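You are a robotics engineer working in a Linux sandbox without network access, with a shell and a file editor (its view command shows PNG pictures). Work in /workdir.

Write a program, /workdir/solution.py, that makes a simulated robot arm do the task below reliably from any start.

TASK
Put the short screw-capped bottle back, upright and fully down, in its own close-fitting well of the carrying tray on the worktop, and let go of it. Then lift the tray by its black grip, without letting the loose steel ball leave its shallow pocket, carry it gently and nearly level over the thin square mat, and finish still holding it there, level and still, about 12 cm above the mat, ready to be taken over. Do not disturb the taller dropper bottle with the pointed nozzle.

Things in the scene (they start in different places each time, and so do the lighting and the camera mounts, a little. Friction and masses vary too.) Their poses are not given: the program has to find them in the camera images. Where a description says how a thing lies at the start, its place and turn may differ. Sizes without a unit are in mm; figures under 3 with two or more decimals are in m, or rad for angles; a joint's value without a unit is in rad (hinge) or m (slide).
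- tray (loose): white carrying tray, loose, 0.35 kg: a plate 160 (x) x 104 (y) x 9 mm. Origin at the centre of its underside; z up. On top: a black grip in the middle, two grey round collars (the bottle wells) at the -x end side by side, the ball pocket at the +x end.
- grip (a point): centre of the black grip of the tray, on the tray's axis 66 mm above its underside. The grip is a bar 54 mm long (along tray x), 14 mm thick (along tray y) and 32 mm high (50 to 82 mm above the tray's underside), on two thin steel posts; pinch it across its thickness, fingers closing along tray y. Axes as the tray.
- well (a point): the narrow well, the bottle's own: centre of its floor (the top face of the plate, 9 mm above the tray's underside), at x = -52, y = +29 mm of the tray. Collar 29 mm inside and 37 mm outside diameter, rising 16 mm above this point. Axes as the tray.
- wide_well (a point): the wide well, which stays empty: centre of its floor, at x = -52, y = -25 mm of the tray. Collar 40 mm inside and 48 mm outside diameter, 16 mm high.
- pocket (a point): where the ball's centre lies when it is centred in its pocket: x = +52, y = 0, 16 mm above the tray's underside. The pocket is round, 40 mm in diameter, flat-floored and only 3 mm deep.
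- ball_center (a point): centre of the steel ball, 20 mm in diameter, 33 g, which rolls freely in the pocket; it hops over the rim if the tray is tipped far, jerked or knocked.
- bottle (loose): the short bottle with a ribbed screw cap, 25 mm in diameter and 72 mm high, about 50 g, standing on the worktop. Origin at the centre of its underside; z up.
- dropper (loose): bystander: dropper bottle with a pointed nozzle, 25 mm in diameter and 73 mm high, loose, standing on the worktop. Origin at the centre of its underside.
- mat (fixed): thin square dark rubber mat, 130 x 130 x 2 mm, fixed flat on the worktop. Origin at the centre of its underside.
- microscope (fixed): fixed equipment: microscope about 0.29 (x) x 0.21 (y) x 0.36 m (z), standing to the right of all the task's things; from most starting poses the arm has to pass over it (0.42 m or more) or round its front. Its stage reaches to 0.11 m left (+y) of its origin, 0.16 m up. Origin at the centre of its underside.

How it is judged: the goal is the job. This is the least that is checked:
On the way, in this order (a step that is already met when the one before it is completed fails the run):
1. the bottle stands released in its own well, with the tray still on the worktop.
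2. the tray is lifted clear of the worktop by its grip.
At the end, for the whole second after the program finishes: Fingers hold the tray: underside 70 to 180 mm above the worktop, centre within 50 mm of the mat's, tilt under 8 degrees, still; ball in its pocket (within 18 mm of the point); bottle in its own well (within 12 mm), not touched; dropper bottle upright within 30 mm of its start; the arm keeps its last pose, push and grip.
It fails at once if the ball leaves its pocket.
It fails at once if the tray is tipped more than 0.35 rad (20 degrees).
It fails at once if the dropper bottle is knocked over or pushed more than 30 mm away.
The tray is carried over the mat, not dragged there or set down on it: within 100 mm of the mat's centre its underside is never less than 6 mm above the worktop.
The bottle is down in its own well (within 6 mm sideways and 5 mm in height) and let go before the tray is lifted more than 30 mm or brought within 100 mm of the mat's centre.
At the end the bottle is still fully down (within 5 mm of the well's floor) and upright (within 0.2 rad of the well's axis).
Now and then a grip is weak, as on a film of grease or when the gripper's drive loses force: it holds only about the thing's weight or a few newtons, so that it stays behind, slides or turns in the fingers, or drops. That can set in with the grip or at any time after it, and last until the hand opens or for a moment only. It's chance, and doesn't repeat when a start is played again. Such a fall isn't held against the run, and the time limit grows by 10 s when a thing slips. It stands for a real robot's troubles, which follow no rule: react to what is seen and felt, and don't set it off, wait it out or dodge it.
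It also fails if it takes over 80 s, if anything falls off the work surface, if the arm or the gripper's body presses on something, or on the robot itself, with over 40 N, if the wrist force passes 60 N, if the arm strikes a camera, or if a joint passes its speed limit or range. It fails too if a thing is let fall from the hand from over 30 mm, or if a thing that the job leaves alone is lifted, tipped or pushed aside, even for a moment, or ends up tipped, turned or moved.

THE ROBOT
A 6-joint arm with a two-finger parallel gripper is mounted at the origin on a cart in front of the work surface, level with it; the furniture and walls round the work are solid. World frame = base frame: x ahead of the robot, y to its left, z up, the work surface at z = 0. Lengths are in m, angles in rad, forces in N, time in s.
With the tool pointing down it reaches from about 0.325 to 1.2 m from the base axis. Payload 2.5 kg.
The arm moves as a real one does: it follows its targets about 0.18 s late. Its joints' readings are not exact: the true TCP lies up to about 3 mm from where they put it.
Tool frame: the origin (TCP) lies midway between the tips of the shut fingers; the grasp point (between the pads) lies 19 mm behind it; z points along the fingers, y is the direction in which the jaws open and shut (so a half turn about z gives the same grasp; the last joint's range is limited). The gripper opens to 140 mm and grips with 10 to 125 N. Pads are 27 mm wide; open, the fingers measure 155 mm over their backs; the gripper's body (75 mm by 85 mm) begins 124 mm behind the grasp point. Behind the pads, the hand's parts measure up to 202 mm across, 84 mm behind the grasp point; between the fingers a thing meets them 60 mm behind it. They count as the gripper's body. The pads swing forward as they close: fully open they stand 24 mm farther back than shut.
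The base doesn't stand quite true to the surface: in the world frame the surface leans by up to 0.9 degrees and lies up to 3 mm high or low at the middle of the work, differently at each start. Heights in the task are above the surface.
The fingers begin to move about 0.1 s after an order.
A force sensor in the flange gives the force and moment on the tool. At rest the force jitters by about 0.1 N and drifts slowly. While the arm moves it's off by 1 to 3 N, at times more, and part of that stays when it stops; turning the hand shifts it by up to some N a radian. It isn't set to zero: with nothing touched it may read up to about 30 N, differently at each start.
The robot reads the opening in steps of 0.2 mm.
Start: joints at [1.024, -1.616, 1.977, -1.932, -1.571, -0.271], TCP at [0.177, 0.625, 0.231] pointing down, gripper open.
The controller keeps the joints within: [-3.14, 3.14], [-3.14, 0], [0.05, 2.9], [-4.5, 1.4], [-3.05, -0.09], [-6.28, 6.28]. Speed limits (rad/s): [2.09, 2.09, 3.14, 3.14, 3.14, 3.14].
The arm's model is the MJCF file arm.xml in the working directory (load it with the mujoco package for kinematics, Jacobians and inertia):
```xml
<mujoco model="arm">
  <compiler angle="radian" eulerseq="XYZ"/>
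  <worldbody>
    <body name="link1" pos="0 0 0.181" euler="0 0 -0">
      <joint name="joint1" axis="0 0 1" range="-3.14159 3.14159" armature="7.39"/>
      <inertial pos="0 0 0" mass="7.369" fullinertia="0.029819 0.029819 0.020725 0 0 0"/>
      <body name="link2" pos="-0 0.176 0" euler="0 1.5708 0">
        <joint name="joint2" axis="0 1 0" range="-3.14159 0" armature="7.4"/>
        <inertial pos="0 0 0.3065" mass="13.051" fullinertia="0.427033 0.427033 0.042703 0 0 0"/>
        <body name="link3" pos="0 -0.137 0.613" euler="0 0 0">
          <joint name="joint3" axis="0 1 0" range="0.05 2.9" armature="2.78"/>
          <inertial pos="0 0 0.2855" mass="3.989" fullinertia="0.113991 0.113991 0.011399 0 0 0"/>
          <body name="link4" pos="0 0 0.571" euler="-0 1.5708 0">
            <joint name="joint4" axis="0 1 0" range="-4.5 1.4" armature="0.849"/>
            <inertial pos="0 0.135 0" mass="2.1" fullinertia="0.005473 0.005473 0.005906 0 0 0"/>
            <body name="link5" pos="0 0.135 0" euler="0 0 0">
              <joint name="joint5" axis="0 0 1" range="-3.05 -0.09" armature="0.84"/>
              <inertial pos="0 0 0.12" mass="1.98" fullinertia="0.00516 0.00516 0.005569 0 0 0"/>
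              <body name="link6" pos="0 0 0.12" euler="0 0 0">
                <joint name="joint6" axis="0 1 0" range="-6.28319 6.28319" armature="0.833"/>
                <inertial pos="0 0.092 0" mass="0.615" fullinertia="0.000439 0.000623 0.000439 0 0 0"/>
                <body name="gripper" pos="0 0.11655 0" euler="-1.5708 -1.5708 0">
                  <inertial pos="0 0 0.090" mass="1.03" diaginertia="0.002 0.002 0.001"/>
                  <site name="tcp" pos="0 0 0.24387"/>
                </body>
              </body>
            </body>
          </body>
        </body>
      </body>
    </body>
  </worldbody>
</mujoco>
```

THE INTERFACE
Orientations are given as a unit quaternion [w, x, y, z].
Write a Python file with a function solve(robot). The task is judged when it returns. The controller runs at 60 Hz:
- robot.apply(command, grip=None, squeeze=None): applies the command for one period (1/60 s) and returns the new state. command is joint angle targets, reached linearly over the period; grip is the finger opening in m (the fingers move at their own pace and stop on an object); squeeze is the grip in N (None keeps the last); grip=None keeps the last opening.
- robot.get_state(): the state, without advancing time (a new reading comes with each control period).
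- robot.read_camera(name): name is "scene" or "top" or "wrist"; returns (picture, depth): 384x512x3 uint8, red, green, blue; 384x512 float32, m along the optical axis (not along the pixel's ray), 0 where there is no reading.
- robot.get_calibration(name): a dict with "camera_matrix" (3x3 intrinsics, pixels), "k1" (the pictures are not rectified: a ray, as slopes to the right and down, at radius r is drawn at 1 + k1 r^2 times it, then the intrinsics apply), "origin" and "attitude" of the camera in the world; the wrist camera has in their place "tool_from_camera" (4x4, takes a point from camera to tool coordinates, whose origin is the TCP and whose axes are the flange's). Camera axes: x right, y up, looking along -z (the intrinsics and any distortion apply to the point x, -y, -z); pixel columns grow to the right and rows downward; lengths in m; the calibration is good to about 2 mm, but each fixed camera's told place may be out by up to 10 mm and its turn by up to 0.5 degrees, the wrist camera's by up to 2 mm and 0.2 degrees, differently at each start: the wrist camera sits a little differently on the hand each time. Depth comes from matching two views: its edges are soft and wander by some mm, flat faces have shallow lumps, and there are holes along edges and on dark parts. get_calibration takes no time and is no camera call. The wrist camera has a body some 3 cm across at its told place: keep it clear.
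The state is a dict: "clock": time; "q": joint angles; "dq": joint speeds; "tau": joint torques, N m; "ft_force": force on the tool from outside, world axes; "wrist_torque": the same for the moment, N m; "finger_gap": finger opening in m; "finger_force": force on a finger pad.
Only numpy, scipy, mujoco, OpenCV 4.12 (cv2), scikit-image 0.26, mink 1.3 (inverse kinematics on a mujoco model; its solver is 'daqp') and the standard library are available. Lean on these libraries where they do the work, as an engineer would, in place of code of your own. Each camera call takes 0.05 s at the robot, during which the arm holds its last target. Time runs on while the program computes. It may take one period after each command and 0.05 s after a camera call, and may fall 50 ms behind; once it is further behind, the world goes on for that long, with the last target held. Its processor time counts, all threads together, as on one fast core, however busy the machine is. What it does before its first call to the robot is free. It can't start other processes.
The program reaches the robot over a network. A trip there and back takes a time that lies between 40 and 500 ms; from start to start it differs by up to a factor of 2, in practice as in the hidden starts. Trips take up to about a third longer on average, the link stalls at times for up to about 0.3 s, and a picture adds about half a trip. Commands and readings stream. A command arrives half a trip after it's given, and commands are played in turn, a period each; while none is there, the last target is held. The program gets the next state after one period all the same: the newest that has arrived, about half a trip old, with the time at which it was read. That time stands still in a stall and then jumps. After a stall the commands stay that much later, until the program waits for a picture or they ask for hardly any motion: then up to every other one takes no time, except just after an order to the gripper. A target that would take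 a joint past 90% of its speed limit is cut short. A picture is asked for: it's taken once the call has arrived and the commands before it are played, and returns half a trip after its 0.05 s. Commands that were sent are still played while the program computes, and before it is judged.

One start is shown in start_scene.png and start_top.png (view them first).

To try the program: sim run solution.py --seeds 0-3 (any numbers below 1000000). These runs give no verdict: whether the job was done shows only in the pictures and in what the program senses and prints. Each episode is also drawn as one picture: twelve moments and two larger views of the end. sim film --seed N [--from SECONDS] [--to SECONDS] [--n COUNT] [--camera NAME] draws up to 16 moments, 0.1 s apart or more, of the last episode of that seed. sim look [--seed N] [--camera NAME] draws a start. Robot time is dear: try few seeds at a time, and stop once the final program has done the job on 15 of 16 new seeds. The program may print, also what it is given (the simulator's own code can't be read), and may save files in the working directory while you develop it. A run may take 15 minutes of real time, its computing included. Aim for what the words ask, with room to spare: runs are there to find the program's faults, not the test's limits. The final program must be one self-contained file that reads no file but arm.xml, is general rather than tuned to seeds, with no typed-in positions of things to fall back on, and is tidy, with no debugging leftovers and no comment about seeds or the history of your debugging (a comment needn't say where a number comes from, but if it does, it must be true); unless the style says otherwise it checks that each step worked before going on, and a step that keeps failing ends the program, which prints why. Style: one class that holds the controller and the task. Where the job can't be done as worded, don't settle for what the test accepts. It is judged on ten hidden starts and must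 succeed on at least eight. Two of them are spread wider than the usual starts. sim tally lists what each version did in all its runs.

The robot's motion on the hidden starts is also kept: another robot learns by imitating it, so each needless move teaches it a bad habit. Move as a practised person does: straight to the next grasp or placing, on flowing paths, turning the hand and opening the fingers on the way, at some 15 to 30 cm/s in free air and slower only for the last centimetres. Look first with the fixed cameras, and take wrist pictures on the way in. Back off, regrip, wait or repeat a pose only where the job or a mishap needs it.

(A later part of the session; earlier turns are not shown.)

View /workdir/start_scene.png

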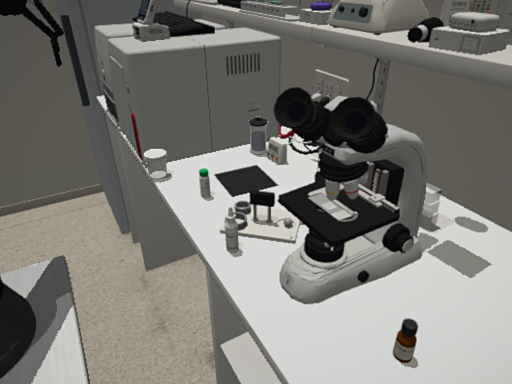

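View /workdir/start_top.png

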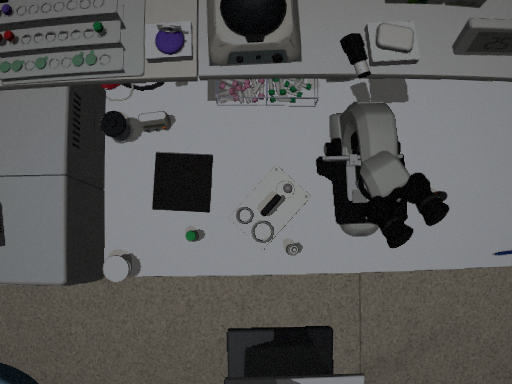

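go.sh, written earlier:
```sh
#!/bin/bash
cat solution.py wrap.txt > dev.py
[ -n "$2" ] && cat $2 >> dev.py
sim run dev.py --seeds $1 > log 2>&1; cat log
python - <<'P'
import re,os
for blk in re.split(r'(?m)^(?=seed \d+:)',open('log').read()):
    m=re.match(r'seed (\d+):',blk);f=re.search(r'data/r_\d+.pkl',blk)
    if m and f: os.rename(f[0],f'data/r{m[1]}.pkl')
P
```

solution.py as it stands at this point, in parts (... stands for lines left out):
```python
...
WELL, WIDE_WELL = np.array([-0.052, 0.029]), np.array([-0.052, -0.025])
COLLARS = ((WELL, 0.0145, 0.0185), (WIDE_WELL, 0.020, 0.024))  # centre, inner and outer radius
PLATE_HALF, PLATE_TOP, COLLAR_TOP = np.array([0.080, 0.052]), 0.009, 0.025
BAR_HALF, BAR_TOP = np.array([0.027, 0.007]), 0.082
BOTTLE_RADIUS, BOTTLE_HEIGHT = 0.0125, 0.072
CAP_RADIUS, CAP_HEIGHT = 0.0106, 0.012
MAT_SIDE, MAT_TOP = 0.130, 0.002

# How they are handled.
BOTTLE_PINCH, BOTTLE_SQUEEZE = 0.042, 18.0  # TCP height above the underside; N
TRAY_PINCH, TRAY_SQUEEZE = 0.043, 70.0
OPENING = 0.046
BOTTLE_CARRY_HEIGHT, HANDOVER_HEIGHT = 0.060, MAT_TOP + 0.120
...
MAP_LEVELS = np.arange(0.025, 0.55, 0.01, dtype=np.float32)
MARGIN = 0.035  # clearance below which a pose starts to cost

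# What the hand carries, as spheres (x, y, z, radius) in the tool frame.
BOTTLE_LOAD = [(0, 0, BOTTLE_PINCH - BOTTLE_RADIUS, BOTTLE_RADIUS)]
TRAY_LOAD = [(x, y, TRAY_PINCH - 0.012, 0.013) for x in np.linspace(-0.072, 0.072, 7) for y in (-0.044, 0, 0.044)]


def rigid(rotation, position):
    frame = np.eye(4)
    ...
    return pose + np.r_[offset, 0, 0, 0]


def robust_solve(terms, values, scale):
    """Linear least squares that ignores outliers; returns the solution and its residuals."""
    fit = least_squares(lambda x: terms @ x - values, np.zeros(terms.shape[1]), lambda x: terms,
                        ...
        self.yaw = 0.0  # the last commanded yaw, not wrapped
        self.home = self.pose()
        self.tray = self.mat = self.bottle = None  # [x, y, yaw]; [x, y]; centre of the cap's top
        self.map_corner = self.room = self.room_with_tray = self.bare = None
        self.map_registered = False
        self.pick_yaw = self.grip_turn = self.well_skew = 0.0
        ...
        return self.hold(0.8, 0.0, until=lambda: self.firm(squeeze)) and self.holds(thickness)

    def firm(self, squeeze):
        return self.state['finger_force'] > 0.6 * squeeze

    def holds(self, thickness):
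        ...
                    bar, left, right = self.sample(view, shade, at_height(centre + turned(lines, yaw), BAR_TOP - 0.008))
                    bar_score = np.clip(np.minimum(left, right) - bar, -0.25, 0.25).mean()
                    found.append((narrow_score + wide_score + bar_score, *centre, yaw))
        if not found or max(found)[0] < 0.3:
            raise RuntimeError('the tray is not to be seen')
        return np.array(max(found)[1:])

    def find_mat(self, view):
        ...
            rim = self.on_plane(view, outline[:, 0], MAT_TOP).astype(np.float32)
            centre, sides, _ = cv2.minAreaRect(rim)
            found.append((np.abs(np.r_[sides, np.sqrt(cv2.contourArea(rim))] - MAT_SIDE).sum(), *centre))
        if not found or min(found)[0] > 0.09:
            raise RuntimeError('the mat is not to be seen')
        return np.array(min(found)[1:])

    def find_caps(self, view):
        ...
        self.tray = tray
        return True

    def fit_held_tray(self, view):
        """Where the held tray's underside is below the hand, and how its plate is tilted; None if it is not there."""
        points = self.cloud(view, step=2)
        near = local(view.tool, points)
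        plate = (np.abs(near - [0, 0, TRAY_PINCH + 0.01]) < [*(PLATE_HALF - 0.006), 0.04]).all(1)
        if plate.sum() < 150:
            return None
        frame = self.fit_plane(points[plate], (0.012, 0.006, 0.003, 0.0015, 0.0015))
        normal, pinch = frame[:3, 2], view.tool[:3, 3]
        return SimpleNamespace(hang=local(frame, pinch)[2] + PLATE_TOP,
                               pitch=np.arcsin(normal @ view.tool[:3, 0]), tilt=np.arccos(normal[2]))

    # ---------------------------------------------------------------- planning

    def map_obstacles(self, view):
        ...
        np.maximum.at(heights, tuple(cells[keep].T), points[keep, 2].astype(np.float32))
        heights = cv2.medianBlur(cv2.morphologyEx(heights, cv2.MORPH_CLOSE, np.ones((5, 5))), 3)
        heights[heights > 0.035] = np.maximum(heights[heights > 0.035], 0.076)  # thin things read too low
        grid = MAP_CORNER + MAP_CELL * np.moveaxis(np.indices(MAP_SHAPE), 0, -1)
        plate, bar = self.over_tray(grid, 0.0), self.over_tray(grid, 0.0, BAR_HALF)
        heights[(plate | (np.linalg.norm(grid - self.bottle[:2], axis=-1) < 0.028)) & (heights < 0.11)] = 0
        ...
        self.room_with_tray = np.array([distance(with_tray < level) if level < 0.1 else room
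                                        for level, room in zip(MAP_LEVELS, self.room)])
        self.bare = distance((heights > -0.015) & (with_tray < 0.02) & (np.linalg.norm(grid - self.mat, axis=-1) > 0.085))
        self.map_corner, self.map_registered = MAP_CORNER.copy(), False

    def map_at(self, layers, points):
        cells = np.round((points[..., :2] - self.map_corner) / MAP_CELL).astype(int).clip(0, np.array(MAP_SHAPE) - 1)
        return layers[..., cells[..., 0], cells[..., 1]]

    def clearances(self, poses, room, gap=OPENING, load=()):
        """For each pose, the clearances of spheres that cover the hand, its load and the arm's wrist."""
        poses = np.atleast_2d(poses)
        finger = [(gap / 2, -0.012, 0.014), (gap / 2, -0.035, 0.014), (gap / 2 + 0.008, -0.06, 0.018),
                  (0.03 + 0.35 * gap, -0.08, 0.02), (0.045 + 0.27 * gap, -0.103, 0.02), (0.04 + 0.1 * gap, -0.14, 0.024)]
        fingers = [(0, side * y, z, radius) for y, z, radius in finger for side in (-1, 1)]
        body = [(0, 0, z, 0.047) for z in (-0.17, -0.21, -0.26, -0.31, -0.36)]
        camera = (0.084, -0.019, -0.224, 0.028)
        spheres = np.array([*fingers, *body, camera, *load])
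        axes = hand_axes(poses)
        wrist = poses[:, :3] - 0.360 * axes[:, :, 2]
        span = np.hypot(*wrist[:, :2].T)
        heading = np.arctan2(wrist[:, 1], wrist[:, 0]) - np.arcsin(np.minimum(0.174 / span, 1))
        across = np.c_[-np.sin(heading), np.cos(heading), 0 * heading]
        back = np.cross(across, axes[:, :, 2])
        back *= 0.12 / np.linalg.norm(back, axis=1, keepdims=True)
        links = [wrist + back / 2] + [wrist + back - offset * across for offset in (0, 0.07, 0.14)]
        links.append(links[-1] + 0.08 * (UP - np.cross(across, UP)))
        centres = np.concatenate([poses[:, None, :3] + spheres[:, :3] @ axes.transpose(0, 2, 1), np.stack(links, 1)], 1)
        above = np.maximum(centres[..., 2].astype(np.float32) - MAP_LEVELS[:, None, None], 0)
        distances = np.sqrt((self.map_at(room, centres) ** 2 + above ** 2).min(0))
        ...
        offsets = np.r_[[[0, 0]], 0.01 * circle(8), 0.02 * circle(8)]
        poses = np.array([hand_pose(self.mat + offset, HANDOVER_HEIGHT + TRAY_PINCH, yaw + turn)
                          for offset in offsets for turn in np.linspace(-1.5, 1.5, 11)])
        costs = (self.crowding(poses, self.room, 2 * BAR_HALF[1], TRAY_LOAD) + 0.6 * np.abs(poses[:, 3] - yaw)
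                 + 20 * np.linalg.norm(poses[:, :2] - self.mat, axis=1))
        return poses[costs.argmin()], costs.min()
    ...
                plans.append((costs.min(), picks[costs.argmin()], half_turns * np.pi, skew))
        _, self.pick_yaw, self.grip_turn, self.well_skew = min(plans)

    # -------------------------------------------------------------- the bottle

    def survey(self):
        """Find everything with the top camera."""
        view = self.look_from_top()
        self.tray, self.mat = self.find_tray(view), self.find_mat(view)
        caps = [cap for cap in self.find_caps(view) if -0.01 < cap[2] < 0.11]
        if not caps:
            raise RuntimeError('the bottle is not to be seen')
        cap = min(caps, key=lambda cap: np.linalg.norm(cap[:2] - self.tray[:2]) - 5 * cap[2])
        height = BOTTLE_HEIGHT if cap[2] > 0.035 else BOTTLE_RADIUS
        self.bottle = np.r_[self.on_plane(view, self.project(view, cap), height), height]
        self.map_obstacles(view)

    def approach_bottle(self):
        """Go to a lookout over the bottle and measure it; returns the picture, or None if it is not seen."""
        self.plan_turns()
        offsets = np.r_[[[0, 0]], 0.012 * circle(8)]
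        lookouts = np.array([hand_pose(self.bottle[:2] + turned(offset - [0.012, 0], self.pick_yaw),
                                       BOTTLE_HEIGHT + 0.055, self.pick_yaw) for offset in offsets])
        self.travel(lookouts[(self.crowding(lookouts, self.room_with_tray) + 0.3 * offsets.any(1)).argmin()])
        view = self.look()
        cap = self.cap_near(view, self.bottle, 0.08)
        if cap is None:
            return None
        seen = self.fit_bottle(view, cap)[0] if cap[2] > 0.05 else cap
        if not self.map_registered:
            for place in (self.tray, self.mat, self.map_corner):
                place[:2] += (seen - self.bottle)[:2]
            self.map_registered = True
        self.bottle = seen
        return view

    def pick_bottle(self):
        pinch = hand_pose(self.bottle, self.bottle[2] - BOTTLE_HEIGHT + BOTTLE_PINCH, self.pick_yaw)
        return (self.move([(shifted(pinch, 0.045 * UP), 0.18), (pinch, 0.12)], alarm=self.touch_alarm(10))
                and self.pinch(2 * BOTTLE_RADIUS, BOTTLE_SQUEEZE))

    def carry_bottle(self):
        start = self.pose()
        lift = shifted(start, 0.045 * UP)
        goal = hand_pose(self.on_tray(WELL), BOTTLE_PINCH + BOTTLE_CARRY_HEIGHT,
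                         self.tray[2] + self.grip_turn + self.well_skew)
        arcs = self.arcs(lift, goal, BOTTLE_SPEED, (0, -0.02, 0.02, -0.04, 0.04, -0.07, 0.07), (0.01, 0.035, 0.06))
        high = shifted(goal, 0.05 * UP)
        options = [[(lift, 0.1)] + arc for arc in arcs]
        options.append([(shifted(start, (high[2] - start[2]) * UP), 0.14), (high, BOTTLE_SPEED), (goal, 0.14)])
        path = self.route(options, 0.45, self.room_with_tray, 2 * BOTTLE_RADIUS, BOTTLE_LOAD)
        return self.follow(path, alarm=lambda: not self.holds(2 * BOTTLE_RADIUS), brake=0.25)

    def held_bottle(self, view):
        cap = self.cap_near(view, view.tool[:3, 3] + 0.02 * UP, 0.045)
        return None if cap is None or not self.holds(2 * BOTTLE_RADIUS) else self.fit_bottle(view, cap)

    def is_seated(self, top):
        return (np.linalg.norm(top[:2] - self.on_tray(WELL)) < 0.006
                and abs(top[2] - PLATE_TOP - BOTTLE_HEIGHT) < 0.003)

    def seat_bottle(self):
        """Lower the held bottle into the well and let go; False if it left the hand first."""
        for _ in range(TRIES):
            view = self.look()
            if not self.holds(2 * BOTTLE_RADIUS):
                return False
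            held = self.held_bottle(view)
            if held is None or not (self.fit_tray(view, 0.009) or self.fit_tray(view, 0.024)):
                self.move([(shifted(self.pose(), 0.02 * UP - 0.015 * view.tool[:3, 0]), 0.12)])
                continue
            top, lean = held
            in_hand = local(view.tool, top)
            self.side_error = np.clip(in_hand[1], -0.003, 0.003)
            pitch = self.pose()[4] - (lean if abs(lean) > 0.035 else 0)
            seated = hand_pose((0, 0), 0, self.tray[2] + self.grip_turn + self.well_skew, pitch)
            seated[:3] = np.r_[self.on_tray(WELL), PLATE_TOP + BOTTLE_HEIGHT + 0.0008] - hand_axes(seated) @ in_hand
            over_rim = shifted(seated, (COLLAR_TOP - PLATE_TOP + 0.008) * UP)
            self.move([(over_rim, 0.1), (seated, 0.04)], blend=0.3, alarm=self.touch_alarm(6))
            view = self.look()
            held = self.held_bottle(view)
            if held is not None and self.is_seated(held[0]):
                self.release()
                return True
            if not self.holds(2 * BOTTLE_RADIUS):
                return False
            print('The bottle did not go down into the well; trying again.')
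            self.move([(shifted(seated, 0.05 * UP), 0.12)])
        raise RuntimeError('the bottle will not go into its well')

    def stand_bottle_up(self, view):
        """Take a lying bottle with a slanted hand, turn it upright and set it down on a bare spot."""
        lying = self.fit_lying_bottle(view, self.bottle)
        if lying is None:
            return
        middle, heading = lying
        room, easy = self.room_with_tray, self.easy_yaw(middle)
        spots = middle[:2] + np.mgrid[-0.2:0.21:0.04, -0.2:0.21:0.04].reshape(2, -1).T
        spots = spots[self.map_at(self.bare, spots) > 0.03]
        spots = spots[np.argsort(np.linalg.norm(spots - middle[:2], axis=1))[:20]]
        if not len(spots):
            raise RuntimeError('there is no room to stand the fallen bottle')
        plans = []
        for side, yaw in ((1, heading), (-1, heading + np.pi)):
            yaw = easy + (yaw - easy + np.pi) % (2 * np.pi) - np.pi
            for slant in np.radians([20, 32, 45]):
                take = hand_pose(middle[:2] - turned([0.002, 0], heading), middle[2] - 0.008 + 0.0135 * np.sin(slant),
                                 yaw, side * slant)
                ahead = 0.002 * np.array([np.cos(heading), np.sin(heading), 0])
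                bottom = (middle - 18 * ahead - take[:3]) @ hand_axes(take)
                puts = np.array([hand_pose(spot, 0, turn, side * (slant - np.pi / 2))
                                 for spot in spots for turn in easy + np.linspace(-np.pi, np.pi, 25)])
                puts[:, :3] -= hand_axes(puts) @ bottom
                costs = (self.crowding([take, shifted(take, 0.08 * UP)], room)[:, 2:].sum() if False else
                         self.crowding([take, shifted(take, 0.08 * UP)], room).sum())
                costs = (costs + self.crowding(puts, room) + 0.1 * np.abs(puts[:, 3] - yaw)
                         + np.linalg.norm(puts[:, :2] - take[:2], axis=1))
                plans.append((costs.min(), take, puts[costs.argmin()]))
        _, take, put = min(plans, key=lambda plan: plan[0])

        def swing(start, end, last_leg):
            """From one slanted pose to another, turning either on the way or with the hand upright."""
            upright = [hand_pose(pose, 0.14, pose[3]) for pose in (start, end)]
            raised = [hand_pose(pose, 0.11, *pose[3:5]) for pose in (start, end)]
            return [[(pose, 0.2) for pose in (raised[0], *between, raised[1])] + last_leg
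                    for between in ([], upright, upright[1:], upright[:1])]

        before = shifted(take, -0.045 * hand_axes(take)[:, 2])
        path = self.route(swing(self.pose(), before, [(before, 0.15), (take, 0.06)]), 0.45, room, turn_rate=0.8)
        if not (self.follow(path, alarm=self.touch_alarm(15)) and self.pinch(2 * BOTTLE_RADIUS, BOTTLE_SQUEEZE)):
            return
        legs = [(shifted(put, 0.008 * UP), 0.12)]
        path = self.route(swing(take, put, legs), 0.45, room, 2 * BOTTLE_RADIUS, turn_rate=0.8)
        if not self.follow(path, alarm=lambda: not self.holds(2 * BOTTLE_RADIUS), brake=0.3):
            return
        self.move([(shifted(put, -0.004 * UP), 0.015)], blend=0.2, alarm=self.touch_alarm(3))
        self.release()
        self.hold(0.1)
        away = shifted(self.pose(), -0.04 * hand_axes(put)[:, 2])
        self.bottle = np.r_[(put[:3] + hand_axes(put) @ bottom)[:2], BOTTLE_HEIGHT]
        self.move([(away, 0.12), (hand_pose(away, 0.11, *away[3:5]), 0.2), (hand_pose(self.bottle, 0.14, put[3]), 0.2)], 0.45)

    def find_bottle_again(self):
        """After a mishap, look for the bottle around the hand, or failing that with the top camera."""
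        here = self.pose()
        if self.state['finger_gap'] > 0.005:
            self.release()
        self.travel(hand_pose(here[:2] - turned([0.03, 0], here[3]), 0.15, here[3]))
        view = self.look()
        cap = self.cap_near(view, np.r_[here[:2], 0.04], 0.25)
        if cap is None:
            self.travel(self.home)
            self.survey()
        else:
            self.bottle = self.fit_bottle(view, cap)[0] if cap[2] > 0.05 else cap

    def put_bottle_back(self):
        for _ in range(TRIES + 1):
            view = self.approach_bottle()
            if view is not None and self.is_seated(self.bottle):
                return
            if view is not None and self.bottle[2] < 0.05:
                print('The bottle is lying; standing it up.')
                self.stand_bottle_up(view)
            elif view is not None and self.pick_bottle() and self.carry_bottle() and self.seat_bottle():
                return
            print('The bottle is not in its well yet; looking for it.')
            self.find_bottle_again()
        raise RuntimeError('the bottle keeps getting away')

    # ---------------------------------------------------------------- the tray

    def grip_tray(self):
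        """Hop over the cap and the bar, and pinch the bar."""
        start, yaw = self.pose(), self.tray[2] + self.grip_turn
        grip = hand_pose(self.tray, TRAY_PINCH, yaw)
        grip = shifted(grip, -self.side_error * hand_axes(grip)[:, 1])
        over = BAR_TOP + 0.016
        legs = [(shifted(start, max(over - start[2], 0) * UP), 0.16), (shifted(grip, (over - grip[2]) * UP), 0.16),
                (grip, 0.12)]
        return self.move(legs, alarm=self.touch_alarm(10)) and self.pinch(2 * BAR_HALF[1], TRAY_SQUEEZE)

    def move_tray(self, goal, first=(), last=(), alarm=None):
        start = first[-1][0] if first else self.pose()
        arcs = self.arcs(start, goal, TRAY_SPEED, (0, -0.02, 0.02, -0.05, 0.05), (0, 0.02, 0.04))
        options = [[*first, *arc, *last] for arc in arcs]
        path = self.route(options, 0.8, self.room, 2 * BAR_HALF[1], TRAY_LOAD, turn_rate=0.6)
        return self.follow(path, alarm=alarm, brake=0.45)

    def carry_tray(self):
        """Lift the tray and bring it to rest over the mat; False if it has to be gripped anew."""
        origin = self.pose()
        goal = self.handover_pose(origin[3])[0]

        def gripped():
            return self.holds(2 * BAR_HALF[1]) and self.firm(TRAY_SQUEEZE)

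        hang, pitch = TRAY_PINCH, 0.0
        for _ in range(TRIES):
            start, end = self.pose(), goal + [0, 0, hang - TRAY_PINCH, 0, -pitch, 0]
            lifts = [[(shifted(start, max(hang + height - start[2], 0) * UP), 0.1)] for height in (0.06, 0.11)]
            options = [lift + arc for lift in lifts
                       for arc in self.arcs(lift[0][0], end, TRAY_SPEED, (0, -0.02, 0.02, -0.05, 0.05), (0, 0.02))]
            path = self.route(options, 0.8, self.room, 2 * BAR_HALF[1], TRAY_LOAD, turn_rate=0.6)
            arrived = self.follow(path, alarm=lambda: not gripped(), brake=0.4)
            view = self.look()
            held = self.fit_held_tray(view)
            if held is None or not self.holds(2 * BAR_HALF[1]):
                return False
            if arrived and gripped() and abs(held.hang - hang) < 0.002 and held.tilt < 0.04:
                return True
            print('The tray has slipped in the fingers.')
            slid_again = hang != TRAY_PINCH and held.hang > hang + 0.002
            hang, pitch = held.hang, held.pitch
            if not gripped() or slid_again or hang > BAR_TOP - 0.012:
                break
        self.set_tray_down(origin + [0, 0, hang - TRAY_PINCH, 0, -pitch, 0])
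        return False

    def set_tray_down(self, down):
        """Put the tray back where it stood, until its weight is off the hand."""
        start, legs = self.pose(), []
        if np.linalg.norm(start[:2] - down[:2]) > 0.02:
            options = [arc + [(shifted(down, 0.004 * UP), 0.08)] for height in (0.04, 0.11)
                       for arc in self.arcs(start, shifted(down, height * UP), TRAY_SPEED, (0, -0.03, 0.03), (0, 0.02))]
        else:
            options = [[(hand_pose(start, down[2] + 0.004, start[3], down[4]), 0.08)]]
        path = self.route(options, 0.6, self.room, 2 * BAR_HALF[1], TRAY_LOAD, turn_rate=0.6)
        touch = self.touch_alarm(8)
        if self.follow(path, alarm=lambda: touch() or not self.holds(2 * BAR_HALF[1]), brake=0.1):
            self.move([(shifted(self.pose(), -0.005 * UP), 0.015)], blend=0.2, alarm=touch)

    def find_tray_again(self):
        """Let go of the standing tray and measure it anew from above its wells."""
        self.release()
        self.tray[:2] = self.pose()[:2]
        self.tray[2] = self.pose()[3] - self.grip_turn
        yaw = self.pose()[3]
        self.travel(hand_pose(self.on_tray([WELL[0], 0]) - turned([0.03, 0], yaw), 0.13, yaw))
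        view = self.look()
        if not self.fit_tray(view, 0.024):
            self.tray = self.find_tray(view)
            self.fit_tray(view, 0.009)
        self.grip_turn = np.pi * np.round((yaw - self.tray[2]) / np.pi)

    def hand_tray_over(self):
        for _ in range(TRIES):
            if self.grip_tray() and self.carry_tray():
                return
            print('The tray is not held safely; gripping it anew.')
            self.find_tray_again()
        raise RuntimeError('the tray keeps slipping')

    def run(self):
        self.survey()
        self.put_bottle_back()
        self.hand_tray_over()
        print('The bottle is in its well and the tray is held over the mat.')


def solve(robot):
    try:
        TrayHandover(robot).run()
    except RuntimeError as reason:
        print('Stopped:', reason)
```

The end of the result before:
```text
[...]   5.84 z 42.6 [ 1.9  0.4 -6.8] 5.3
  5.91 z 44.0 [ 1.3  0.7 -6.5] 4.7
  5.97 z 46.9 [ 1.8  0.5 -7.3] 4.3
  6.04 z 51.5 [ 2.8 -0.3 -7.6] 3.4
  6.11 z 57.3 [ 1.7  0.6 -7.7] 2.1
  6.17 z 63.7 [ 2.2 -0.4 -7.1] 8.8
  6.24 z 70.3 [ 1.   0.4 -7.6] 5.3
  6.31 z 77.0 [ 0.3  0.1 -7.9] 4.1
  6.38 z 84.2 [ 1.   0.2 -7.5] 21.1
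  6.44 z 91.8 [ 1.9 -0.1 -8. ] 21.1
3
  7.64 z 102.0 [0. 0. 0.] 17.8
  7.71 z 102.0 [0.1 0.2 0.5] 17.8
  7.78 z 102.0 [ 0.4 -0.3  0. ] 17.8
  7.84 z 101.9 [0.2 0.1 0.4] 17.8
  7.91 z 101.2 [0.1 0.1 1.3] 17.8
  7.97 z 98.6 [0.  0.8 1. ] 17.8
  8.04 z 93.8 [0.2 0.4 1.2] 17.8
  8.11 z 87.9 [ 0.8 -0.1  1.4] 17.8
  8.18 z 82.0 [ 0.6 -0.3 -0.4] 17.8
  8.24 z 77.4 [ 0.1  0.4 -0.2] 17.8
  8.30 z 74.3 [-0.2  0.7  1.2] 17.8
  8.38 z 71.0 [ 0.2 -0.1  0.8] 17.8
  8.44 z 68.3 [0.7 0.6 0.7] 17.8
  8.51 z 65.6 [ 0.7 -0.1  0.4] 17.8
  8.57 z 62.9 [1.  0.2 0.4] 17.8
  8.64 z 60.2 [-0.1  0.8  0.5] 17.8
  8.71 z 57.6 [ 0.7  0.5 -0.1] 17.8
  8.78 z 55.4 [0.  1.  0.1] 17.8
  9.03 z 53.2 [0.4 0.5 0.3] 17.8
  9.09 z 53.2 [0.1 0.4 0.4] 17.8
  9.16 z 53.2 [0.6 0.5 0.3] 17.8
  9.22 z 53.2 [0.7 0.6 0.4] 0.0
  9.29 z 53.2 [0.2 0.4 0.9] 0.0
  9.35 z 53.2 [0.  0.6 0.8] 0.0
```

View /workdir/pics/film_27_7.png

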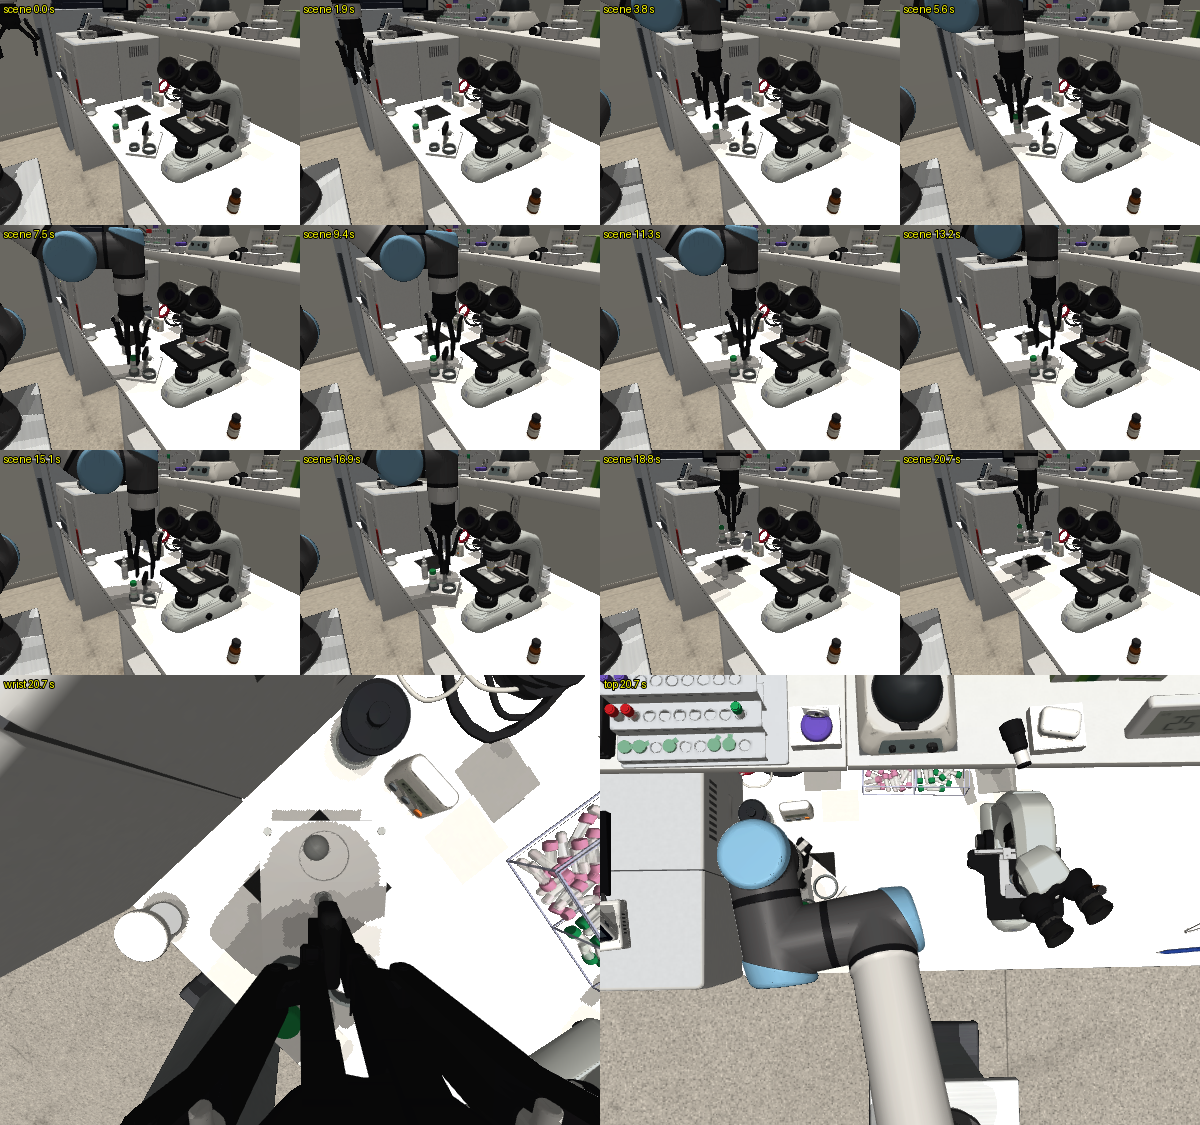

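```bash
cd /workdir; python - <<'E'
s=open('solution.py').read()
def rep(a,b):
    global s
    assert s.count(a)==1,a
    s=s.replace(a,b)
rep("BOTTLE_SQUEEZE = 0.042, 18.0","BOTTLE_SQUEEZE = 0.042, 16.0")
rep("TRAY_SQUEEZE = 0.043, 70.0","TRAY_SQUEEZE = 0.043, 45.0")
rep("0.6 * squeeze","0.75 * squeeze")
rep("BAR_HALF, BAR_TOP = np.array([0.027, 0.007]), 0.082\nBOTTLE_RADIUS, BOTTLE_HEIGHT = 0.0125, 0.072",
"BAR_HALF, BAR_WIDTH, BAR_TOP = np.array([0.027, 0.007]), 0.014, 0.082\nPOCKET = np.array([0.052, 0.0])\nBOTTLE_RADIUS, BOTTLE_WIDTH, BOTTLE_HEIGHT = 0.0125, 0.025, 0.072")
rep("""# What the hand carries, as spheres (x, y, z, radius) in the tool frame.
BOTTLE_LOAD = [(0, 0, BOTTLE_PINCH - BOTTLE_RADIUS, BOTTLE_RADIUS)]
TRAY_LOAD = [(x, y, TRAY_PINCH - 0.012, 0.013) for x in np.linspace(-0.072, 0.072, 7) for y in (-0.044, 0, 0.044)]

""","")
rep("""def robust_solve(""",'''def tray_spheres(hang):
    """Spheres (x, y, z, radius; tool frame) that cover a tray whose underside hangs so far below the TCP."""
    return [(x, y, hang - 0.012, 0.013) for x in np.linspace(-0.072, 0.072, 7) for y in (-0.044, 0, 0.044)]


def robust_solve(''')
rep("self.map_corner = self.room =","self.map_corner = self.heights = self.room =")
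rep("self.room, 2 * BAR_HALF[1], TRAY_LOAD) + 0.6","self.room, BAR_WIDTH, tray_spheres(TRAY_PINCH)) + 0.6")
a=s.index("        grid = MAP_CORNER + MAP_CELL");b=s.index("    def map_at(")
s=s[:a]+'''        self.map_corner, self.map_registered = MAP_CORNER.copy(), False
        grid = self.map_grid()
        movable = self.over_tray(grid, 0.0) | (np.linalg.norm(grid - self.bottle[:2], axis=-1) < 0.028)
        heights[movable & (heights < 0.11)] = 0
        self.heights = heights
        self.room = np.array([self.map_distances(heights < level) for level in MAP_LEVELS])
        self.map_tray()

    def map_tray(self):
        """Add the tray to a copy of the map, and mark how far each spot of bare worktop is from anything else."""
        grid = self.map_grid()
        tray = np.select([self.over_tray(grid, 0.0, BAR_HALF), self.over_tray(grid, 0.0)], [BAR_TOP, COLLAR_TOP], -1)
        heights = np.maximum(self.heights, tray + 0.004)
        self.room_with_tray = np.array([self.map_distances(heights < level) if level < 0.1 else room
                                        for level, room in zip(MAP_LEVELS, self.room)])
        self.bare = self.map_distances(np.abs(heights) < 0.02)

    def map_grid(self):
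        return self.map_corner + MAP_CELL * np.moveaxis(np.indices(MAP_SHAPE), 0, -1)

    @staticmethod
    def map_distances(free):
        return MAP_CELL * cv2.distanceTransform(free.astype(np.uint8), cv2.DIST_L2, 5).clip(0, 1000)

'''+s[b:]
a=s.index("    def fit_held_tray(");b=s.index("    # ---------------------------------------------------------------- planning")
s=s[:a]+'''    def fit_held_tray(self, view):
        """How far the held tray's underside hangs below the TCP and how it is tilted; None if it is not held."""
        points = self.cloud(view, step=2)
        plate = (np.abs(local(view.tool, points) - [0, 0, TRAY_PINCH + 0.01]) < [*(PLATE_HALF - 0.006), 0.04]).all(1)
        if plate.sum() < 150 or not self.holds(BAR_WIDTH):
            return None
        frame = self.fit_plane(points[plate], (0.012, 0.006, 0.003, 0.0015, 0.0015))
        normal = frame[:3, 2]
        return SimpleNamespace(hang=local(frame, view.tool[:3, 3])[2] + PLATE_TOP,
                               pitch=np.arcsin(normal @ view.tool[:3, 0]), tilt=np.arccos(normal[2]))

'''+s[b:]
a=s.index("    # -------------------------------------------------------------- the bottle")
s=s[:a]+'''    # -------------------------------------------------------------- the bottle

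    def survey(self):
        """Find everything with the top camera."""
        for _ in range(TRIES):
            view = self.look_from_top()
            self.tray, self.mat = self.find_tray(view), self.find_mat(view)
            caps = [cap for cap in self.find_caps(view) if -0.01 < cap[2] < 0.11]
            if self.tray is not None and self.mat is not None and caps:
                break
        else:
            raise RuntimeError('the top camera does not show all of the tray, the mat and the bottle')
        cap = min(caps, key=lambda cap: np.linalg.norm(cap[:2] - self.tray[:2]) - 10 * cap[2])
        height = BOTTLE_HEIGHT if cap[2] > 0.035 else BOTTLE_RADIUS
        self.bottle = np.r_[self.on_plane(view, self.project(view, cap), height), height]
        self.map_obstacles(view)

    def see_bottle(self, view, place, radius):
        """Renew the place of the loose bottle from a wrist picture; tells whether it was seen."""
        cap = self.cap_near(view, place, radius)
        if cap is None or self.map_at(self.room[-1 + np.searchsorted(MAP_LEVELS, 0.25)], cap) == 0:
            return False
        self.bottle = self.fit_bottle(view, cap)[0] if cap[2] > LYING_BELOW else cap
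        return True

    def approach_bottle(self):
        """Get over the bottle and measure it; returns the picture, or None if it is not seen."""
        here, expected = self.pose(), self.bottle
        if np.linalg.norm(here[:2] - expected[:2]) < 0.02 and abs(here[4]) < 0.1 and expected[2] > LYING_BELOW:
            self.pick_yaw = here[3]
        else:
            self.plan_turns()
            offsets = np.r_[[[0, 0]], 0.012 * circle(8)]
            lookouts = np.array([hand_pose(expected[:2] + turned(offset - [0.012, 0], self.pick_yaw),
                                           BOTTLE_HEIGHT + 0.055, self.pick_yaw) for offset in offsets])
            self.travel(lookouts[(self.crowding(lookouts, self.room_with_tray) + 0.3 * offsets.any(1)).argmin()])
        view = self.look()
        if not self.see_bottle(view, expected, 0.08):
            return None
        if not self.map_registered:  # the top camera's error is the same for all that it saw
            for place in (self.tray, self.mat, self.map_corner):
                place[:2] += (self.bottle - expected)[:2]
            self.map_registered = True
        return view

    def pick_bottle(self):
        pinch = hand_pose(self.bottle, self.bottle[2] - BOTTLE_HEIGHT + BOTTLE_PINCH, self.pick_yaw)
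        above = shifted(pinch, np.clip(self.pose()[2] - pinch[2], 0, 0.045) * UP)
        return (self.move([(above, 0.18), (pinch, 0.12)], alarm=self.touch_alarm(10))
                and self.pinch(BOTTLE_WIDTH, BOTTLE_SQUEEZE))

    def held_bottle(self, view):
        cap = self.cap_near(view, view.tool[:3, 3] + 0.02 * UP, 0.045)
        return self.fit_bottle(view, cap) if cap is not None and self.holds(BOTTLE_WIDTH) else None

    def carry_bottle(self):
        """Bring the bottle over its well; False if it slid out, or was set down because the grip went weak."""
        def lost():
            return not self.holds(BOTTLE_WIDTH)

        def better_set_down():
            return not self.firm(BOTTLE_SQUEEZE) and self.map_at(self.bare, self.pose()) > 0.016

        hang = BOTTLE_PINCH
        for _ in range(TRIES):
            start = self.pose()
            lift = shifted(start, max(hang + 0.045 - start[2], 0) * UP)
            goal = hand_pose(self.on_tray(WELL), hang + BOTTLE_CARRY_HEIGHT, self.well_yaw())
            high = shifted(goal, 0.05 * UP)
            options = [[(lift, 0.1)] + arc for arc in self.arcs(lift, goal, BOTTLE_SPEED, SIDE_STEPS, (0.01, 0.035, 0.06))]
            options.append([(shifted(start, (high[2] - start[2]) * UP), 0.14), (high, BOTTLE_SPEED), (goal, 0.14)])
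            path = self.route(options, 0.45, self.room_with_tray, BOTTLE_WIDTH,
                              [(0, 0, hang - BOTTLE_RADIUS, BOTTLE_RADIUS)])
            if self.follow(path, alarm=lambda: lost() or better_set_down(), brake=0.2):
                return True
            print('The grip on the bottle has given way.')
            if not lost() and better_set_down():
                here = self.pose()
                if self.move([(hand_pose(here, BOTTLE_PINCH, here[3]), 0.12)], blend=0.2,
                             alarm=lambda: lost() or self.firm(BOTTLE_SQUEEZE)):
                    return False
            view = self.look()
            held = self.held_bottle(view)
            if lost():
                return False
            if held is not None:
                hang = BOTTLE_HEIGHT + local(view.tool, held[0])[2]
        raise RuntimeError('the grip on the bottle keeps giving way')

    def well_yaw(self):
        return self.tray[2] + self.grip_turn + self.well_skew

    def is_seated(self, top):
        return (np.linalg.norm(top[:2] - self.on_tray(WELL)) < 0.006
                and abs(top[2] - PLATE_TOP - BOTTLE_HEIGHT) < 0.003)

    def seat_bottle(self):
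        """Lower the held bottle into the well and let go; False if it left the hand first."""
        for _ in range(TRIES):
            view = self.look()
            if not self.holds(BOTTLE_WIDTH):
                return False
            held = self.held_bottle(view)
            if held is None or not (self.fit_tray(view, 0.009) or self.fit_tray(view, 0.024)):
                print('The bottle or its well is not seen clearly; looking from higher up.')
                self.move([(shifted(self.pose(), 0.025 * UP - 0.008 * view.tool[:3, 0]), 0.12)])
                continue
            top, lean = held
            in_hand = local(view.tool, top)
            self.side_error = np.clip(in_hand[1], -0.003, 0.003)
            seated = hand_pose((0, 0), 0, self.well_yaw(), self.pose()[4] - (lean if abs(lean) > 0.035 else 0))
            seated[:3] = np.r_[self.on_tray(WELL), PLATE_TOP + BOTTLE_HEIGHT + 0.0008] - hand_axes(seated) @ in_hand
            over_rim = shifted(seated, (COLLAR_TOP - PLATE_TOP + 0.008) * UP)
            self.move([(over_rim, 0.1), (seated, 0.04)], blend=0.3, alarm=self.touch_alarm(6))
            held = self.held_bottle(self.look())
            if held is not None and self.is_seated(held[0]):
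                self.release()
                return True
            if not self.holds(BOTTLE_WIDTH):
                return False
            print('The bottle did not go down into the well; trying again.')
            self.move([(shifted(seated, 0.05 * UP), 0.12)])
        raise RuntimeError('the bottle will not go into its well')

    def plan_standing_up(self, middle, heading):
        """Slanted poses for taking a lying bottle and for setting it down upright, and the spot where it will stand."""
        spots = middle[:2] + np.mgrid[-0.2:0.21:0.04, -0.2:0.21:0.04].reshape(2, -1).T
        spots = spots[(self.map_at(self.bare, spots) > 0.03) & (np.linalg.norm(spots - self.mat, axis=1) > 0.1)]
        spots = spots[np.argsort(np.linalg.norm(spots - middle[:2], axis=1))[:16]]
        if not len(spots):
            raise RuntimeError('there is no room to stand the fallen bottle')
        easy, axis = self.easy_yaw(middle), at_height(turned([1, 0], heading), 0.0)
        plans = []
        for side, yaw in ((1, heading), (-1, heading + np.pi)):
            yaw = easy + (yaw - easy + np.pi) % (2 * np.pi) - np.pi
            for slant in np.radians([20, 32, 45]):
                take = hand_pose(middle, middle[2] - 0.008 + 0.0135 * np.sin(slant), yaw, side * slant)
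                bottom = (middle - axis * BOTTLE_HEIGHT / 2 - take[:3]) @ hand_axes(take)
                puts = np.array([hand_pose(spot, 0, turn, side * (slant - np.pi / 2))
                                 for spot in spots for turn in easy + np.linspace(-np.pi, np.pi, 19)])
                puts[:, :3] -= hand_axes(puts) @ bottom
                costs = (self.crowding([take, shifted(take, 0.08 * UP)], self.room_with_tray).sum()
                         + self.crowding(puts, self.room_with_tray) + 0.1 * np.abs(puts[:, 3] - yaw)
                         + np.linalg.norm(puts[:, :2] - take[:2], axis=1))
                put = puts[costs.argmin()]
                plans.append((costs.min(), take, put, (put[:3] + hand_axes(put) @ bottom)[:2]))
        return min(plans, key=lambda plan: plan[0])[1:]

    def swing(self, end, last_legs, gap):
        """A trajectory to a slanted pose, turning on the way or, where there is no room, with the hand upright."""
        poses = (self.pose(), end)
        raised = [hand_pose(pose, 0.115, *pose[3:5]) for pose in poses]
        upright = [hand_pose(pose, 0.15, pose[3]) for pose in poses]
        options = [[(pose, 0.2) for pose in (raised[0], *between, raised[1])] + last_legs
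                   for between in ([], upright[1:], upright[:1], upright)]
        return self.route(options, 0.45, self.room_with_tray, gap, turn_rate=0.8)

    def stand_bottle_up(self, view):
        """Take a lying bottle with a slanted hand, turn it upright and set it down; tells whether that worked."""
        print('The bottle is lying; standing it up.')
        lying = self.fit_lying_bottle(view, self.bottle)
        if lying is None:
            return False
        take, put, spot = self.plan_standing_up(*lying)
        before = shifted(take, -0.04 * hand_axes(take)[:, 2])
        if not (self.follow(self.swing(before, [(before, 0.15), (take, 0.06)], OPENING), alarm=self.touch_alarm(15))
                and self.pinch(BOTTLE_WIDTH, BOTTLE_SQUEEZE)
                and self.follow(self.swing(put, [(shifted(put, 0.006 * UP), 0.12)], BOTTLE_WIDTH),
                                alarm=lambda: not self.holds(BOTTLE_WIDTH), brake=0.3)):
            return False
        self.hold(0.15)
        self.move([(shifted(put, -0.004 * UP), 0.012)], blend=0.2, alarm=self.touch_alarm(3))
        self.release()
        self.move([(shifted(self.pose(), 0.01 * UP - 0.04 * hand_axes(put)[:, 2]), 0.12)])
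        self.bottle = np.r_[spot, BOTTLE_HEIGHT]
        return True

    def find_bottle_again(self):
        """After a mishap, look for the bottle from here, then from higher up, and last with the top camera."""
        self.release()
        here = self.pose()
        below = np.r_[here[:2], 0.04]
        if not self.see_bottle(self.look(), below, 0.25):
            self.travel(hand_pose(here[:2] - turned([0.04, 0], here[3]), 0.18, here[3]))
            if not self.see_bottle(self.look(), below, 0.3):
                self.travel(self.home)
                self.survey()

    def put_bottle_back(self):
        for _ in range(TRIES + 2):
            view = self.approach_bottle()
            if view is not None:
                if self.is_seated(self.bottle):
                    return
                if self.bottle[2] < LYING_BELOW:
                    if self.stand_bottle_up(view):
                        continue
                elif self.pick_bottle() and self.carry_bottle() and self.seat_bottle():
                    return
            print('The bottle is neither in the hand nor in its well; looking for it.')
            self.find_bottle_again()
        raise RuntimeError('the bottle keeps getting away')

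    # ---------------------------------------------------------------- the tray

    def grip_tray(self):
        """Hop over the cap and the bar, unless the fingers are astride it already, and pinch it."""
        start, grip = self.pose(), hand_pose(self.tray, TRAY_PINCH, self.tray[2] + self.grip_turn)
        grip = shifted(grip, -self.side_error * hand_axes(grip)[:, 1])
        over, hop = BAR_TOP + 0.016, []
        if np.linalg.norm(start[:2] - grip[:2]) > 0.008:
            hop = [(shifted(start, max(over - start[2], 0) * UP), 0.16), (shifted(grip, (over - grip[2]) * UP), 0.16)]
        return self.move(hop + [(grip, 0.12)], alarm=self.touch_alarm(10)) and self.pinch(BAR_WIDTH, TRAY_SQUEEZE)

    def move_tray(self, options, hang, alarm, brake):
        """Move the held tray gently, keeping track of its place in case it is lost on the way."""
        def watch():
            if not self.holds(BAR_WIDTH):
                return True
            tool = self.tool_frame(self.state['q'])
            self.tray = np.r_[tool[:2, 3] + self.side_error * tool[:2, 1], self.yaw - self.grip_turn]
            return alarm()

        path = self.route(options, 0.8, self.room, BAR_WIDTH, tray_spheres(hang), turn_rate=0.6)
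        return self.follow(path, alarm=watch, brake=brake)

    def carry_tray(self):
        """Lift the tray and bring it to rest over the mat; False if it has to be gripped anew."""
        origin = self.pose()
        goal = self.handover_pose(origin[3])[0]
        hang, pitch = TRAY_PINCH, 0.0
        for slips in range(TRIES):
            start, end = self.pose(), hand_pose(goal, HANDOVER_HEIGHT + hang, goal[3], -pitch)
            lifts = [shifted(start, max(hang + height - start[2], 0) * UP) for height in (0.06, 0.11)]
            options = [[(lift, 0.1)] + arc
                       for lift in lifts for arc in self.arcs(lift, end, TRAY_SPEED, SIDE_STEPS, (0, 0.02))]
            arrived = self.move_tray(options, hang, lambda: not self.firm(TRAY_SQUEEZE), brake=0.35)
            view = self.look()
            held = self.fit_held_tray(view)
            if held is None:
                return False
            slid = held.hang > hang + 0.002
            if arrived and self.firm(TRAY_SQUEEZE) and not slid and held.tilt < 0.04:
                self.check_cargo(view, held)
                return True
            print('The grip on the tray has given way.')
            hang, pitch = held.hang, held.pitch
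            if not self.firm(TRAY_SQUEEZE) or (slid and slips) or hang > BAR_TOP - 0.01:
                break
        self.set_tray_down(origin, held)
        return False

    def check_cargo(self, view, held):
        """Check whichever of the ball and the bottle is on the wrist camera's side of the hand."""
        underside = view.tool[2, 3] - held.hang
        if np.cos(self.grip_turn) > 0:
            ball_top = np.r_[self.on_tray(POCKET), underside + 0.024]
            offsets = self.cloud_near(view, ball_top, 30) - ball_top
            if ((np.hypot(*offsets[:, :2].T) < 0.02) & (np.abs(offsets[:, 2]) < 0.006)).sum() < 20:
                raise RuntimeError('the ball is not in its pocket')
        elif self.cap_near(view, np.r_[self.on_tray(WELL), underside + PLATE_TOP + BOTTLE_HEIGHT], 0.015) is None:
            raise RuntimeError('the bottle is no longer in its well')

    def set_tray_down(self, origin, held):
        """Put the tray back where it stood, measuring it again whenever the grip changes on the way."""
        for _ in range(TRIES):
            start, down = self.pose(), hand_pose(origin, held.hang, origin[3], -held.pitch)
            if start[2] < down[2] + 0.003:
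                return
            landing = [(shifted(down, min(start[2] - down[2], 0.008) * UP), 0.08), (down, 0.02)]
            options = [landing]
            if np.linalg.norm(start[:2] - down[:2]) > 0.01:
                options = [arc + landing for height in (0.03, 0.11)
                           for arc in self.arcs(start, shifted(down, height * UP), TRAY_SPEED, SIDE_STEPS, (0, 0.02))]
            touch, was_firm = self.touch_alarm(7), self.firm(TRAY_SQUEEZE)
            self.move_tray(options, held.hang, lambda: touch() or self.firm(TRAY_SQUEEZE) != was_firm, brake=0.15)
            held = self.fit_held_tray(self.look())
            if held is None:
                return
        raise RuntimeError('the tray cannot be set down')

    def find_tray_again(self):
        """Measure the tray anew from above its wells, and put the bottle back if it has come out."""
        yaw = self.tray[2] + self.grip_turn
        self.travel(hand_pose(self.on_tray([WELL[0], 0]) - turned([0.025, 0], yaw), 0.14, yaw))
        view = self.look()
        cap = self.cap_near(view, np.r_[self.on_tray(WELL), PLATE_TOP + BOTTLE_HEIGHT], 0.06)
        if cap is not None and cap[2] > LYING_BELOW:
            self.bottle = self.fit_bottle(view, cap)[0]
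            self.tray[:2] += self.bottle[:2] - self.on_tray(WELL)
            if self.fit_tray(view, 0.006) and self.is_seated(self.bottle):
                return
        self.tray = self.find_tray(view)
        if self.tray is None or not self.fit_tray(view, 0.009):
            raise RuntimeError('the tray is lost')
        self.grip_turn = np.pi * np.round((yaw - self.tray[2]) / np.pi)
        self.map_tray()
        self.find_bottle_again()
        self.put_bottle_back()

    def hand_tray_over(self):
        for _ in range(TRIES):
            if self.grip_tray() and self.carry_tray():
                return
            print('The tray is not held safely; gripping it anew.')
            astride = self.holds(BAR_WIDTH)
            if astride and self.pose()[2] > BAR_TOP + 0.01:
                raise RuntimeError('the held tray cannot be measured')
            self.release()
            if not astride:
                self.find_tray_again()
        raise RuntimeError('the tray keeps slipping')

    def run(self):
        self.survey()
        self.put_bottle_back()
        self.hand_tray_over()
        print('The bottle is in its well and the tray is held over the mat.')


def solve(robot):
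    try:
        TrayHandover(robot).run()
    except RuntimeError as reason:
        print('Stopped:', reason)
'''
rep("""        if not found or max(found)[0] < 0.3:
            raise RuntimeError('the tray is not to be seen')
        return np.array(max(found)[1:])""","""        return np.array(max(found)[1:]) if found and max(found)[0] > 0.35 else None""")
rep("""        if not found or min(found)[0] > 0.09:
            raise RuntimeError('the mat is not to be seen')
        return np.array(min(found)[1:])""","""        return np.array(min(found)[1:]) if found and min(found)[0] < 0.09 else None""")
rep("TRIES = 4\n","SIDE_STEPS = (0, -0.02, 0.02, -0.04, 0.04, -0.07, 0.07)  # detours tried when carrying\nLYING_BELOW = 0.05  # a cap lower than this belongs to a fallen bottle\nTRIES = 4\n")
rep("self.map_at(self.room[-1 + np.searchsorted(MAP_LEVELS, 0.25)], cap) == 0","self.map_at(self.heights, cap) > 0.25")
open('solution.py','w').write(s)
E
cat > hook_bottle.txt <<'E'

_S={'n':0,'done':False,'t':0}
def _hook(s,c,grip,squeeze):
    st=s.ctl.state
    if not _S['done']:
        if st['finger_force']>10: _S['n']+=1
        if _S['n']==68: _S['done']=True;_S['t']=1;return c,0.05,squeeze
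    elif 0<_S['t']<14:
        _S['t']+=1
        if _S['t']==14: return c,0.0,squeeze
    return c,grip,squeeze
E
./go.sh 8-9 hook_bottle.txt
```

```text
seed 8: ran (35.09 s, 0.29 s of it while the program computed)
  peaks (forces smoothed over 0.04 s; joint_speed as a share of its limit): {'wrist_N': 32.26, 'joint_speed': 0.51}
  printed:
      0.16 survey (array([0.5883, 0.2575, 2.2219]), array([0.5433, 0.0542]), array([ 0.454 , -0.0159,  0.072 ]))
      0.16 plan_turns [-0.7331 -0.9197 -3.1416  0.    ]
      0.16 route ('clear', 0.049, 17, 'T', 3.1, 'zmax', 0.231)
      3.82 fit_bottle (array([ 0.452 , -0.0131,  0.0726]), 0.025, 'tool', array([ 0.0098, -0.0011,  0.0563]))
      5.22 pinch (True, 0.0231)
      5.22 route ('clear', 0.024, 18, 'T', 2.1, 'zmax', 0.106)
      6.78 follow False
    The grip on the bottle has given way.
    The bottle is neither in the hand nor in its well; looking for it.
      7.61 route ('clear', 0.075, 0, 'T', 0.9, 'zmax', 0.18)
      8.73 plan_turns [-1.8146 -0.9197 -3.1416  0.    ]
      8.73 route ('clear', 0.07, 1, 'T', 1.4, 'zmax', 0.18)
    The bottle is lying; standing it up.
      10.35 fit_lying_bottle (array([0.5614, 0.1444, 0.0133]), np.float64(0.8959477541535554))
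      10.35 route ('clear', 0.017, 1, 'T', 5.5, 'zmax', 0.149)
      16.31 pinch (True, 0.0231)
      16.31 route ('clear', 0.017, 3, 'T', 3.6, 'zmax', 0.115)
      20.62 follow False
      21.62 plan_turns [1.8622 2.2219 0.     0.    ]
      21.62 route ('clear', 0.028, 16, 'T', 1.9, 'zmax', 0.127)
      23.72 fit_bottle (array([0.481 , 0.14  , 0.0727]), 0.003, 'tool', array([ 0.0083, -0.0016,  0.0544]))
      25.10 pinch (True, 0.0231)
      25.10 route ('clear', 0.024, 18, 'T', 1.5, 'zmax', 0.105)
      26.86 fit_bottle (array([0.5943, 0.2019, 0.1317]), -0.0, 'tool', array([ 0.0004, -0.0001, -0.0301]))
      26.86 fit_tray (True, array([0.5882, 0.2621, 2.2418]), 'well', array([0.5979, 0.2033]))
      28.28 fit_bottle (array([0.598 , 0.2034, 0.0819]), -0.006, 'tool', array([ 0.0004, -0.0001, -0.0303]))
      30.50 pinch (True, 0.0128)
      30.50 route ('clear', 0.027, 36, 'T', 3.0, 'zmax', 0.165)
      33.69 fit_held_tray (array([0.043 , 0.0016, 0.002 ]), 'off mat', array([-0.    ,  0.0002]))
    The bottle is in its well and the tray is held over the mat.
    end 33.6917 data/r_214182860325.pkl
seed 9: ran (20.42 s, 0.21 s of it while the program computed)
  peaks (forces smoothed over 0.04 s; joint_speed as a share of its limit): {'wrist_N': 5.42, 'joint_speed': 0.44}
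  printed:
      0.15 survey (array([0.6002, 0.0428, 0.7854]), array([0.5713, 0.2988]), array([0.5401, 0.171 , 0.072 ]))
      0.15 plan_turns [ 0.3067  0.7854  0.     -0.4   ]
      0.15 route ('clear', 0.054, 9, 'T', 2.7, 'zmax', 0.231)
      3.31 fit_bottle (array([0.5294, 0.1649, 0.0726]), -0.004, 'tool', array([0.0013, 0.0028, 0.0565]))
      4.71 pinch (True, 0.0231)
      4.71 route ('clear', 0.024, 18, 'T', 1.6, 'zmax', 0.105)
      5.71 follow False
    The grip on the bottle has given way.
      5.95 fit_bottle (array([0.5312, 0.104 , 0.128 ]), 0.002, 'tool', array([-0.    ,  0.0013, -0.0275]))
      5.95 route ('clear', 0.024, 18, 'T', 0.9, 'zmax', 0.111)
      6.53 follow False
    The grip on the bottle has given way.
    The bottle is neither in the hand nor in its well; looking for it.
      7.37 fit_bottle (array([0.5247, 0.0903, 0.0724]), 0.006, 'tool', array([ 0.0248, -0.0467,  0.0395]))
      7.37 plan_turns [-0.3531  0.7854  0.     -0.4   ]
      7.37 route ('clear', 0.045, 1, 'T', 1.2, 'zmax', 0.127)
      8.79 fit_bottle (array([0.5233, 0.0908, 0.0726]), 0.007, 'tool', array([0.0104, 0.    , 0.0545]))
      10.20 pinch (True, 0.0231)
      10.20 route ('clear', 0.019, 18, 'T', 1.5, 'zmax', 0.105)
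      11.98 fit_bottle (array([0.533 , 0.0193, 0.1321]), -0.008, 'tool', array([ 0.0004,  0.0015, -0.0302]))
      11.98 fit_tray (True, array([0.5915, 0.0354, 0.7777]), 'well', array([0.5341, 0.0195]))
      13.42 fit_bottle (array([0.5343, 0.0196, 0.0817]), 0.011, 'tool', array([ 0.0005,  0.0015, -0.0301]))
      15.63 pinch (True, 0.0128)
      15.63 route ('clear', 0.009, 20, 'T', 3.2, 'zmax', 0.165)
      19.07 fit_held_tray (array([0.043 , 0.0025, 0.0016]), 'off mat', array([-0.0001, -0.0004]))
    The bottle is in its well and the tray is held over the mat.
    end 19.075 data/r_214162285228.pkl
seed 8 drawn, picture: /workdir/pics/film_29_8.png
seed 9 drawn, picture: /workdir/pics/film_29_9.png
2 run
```

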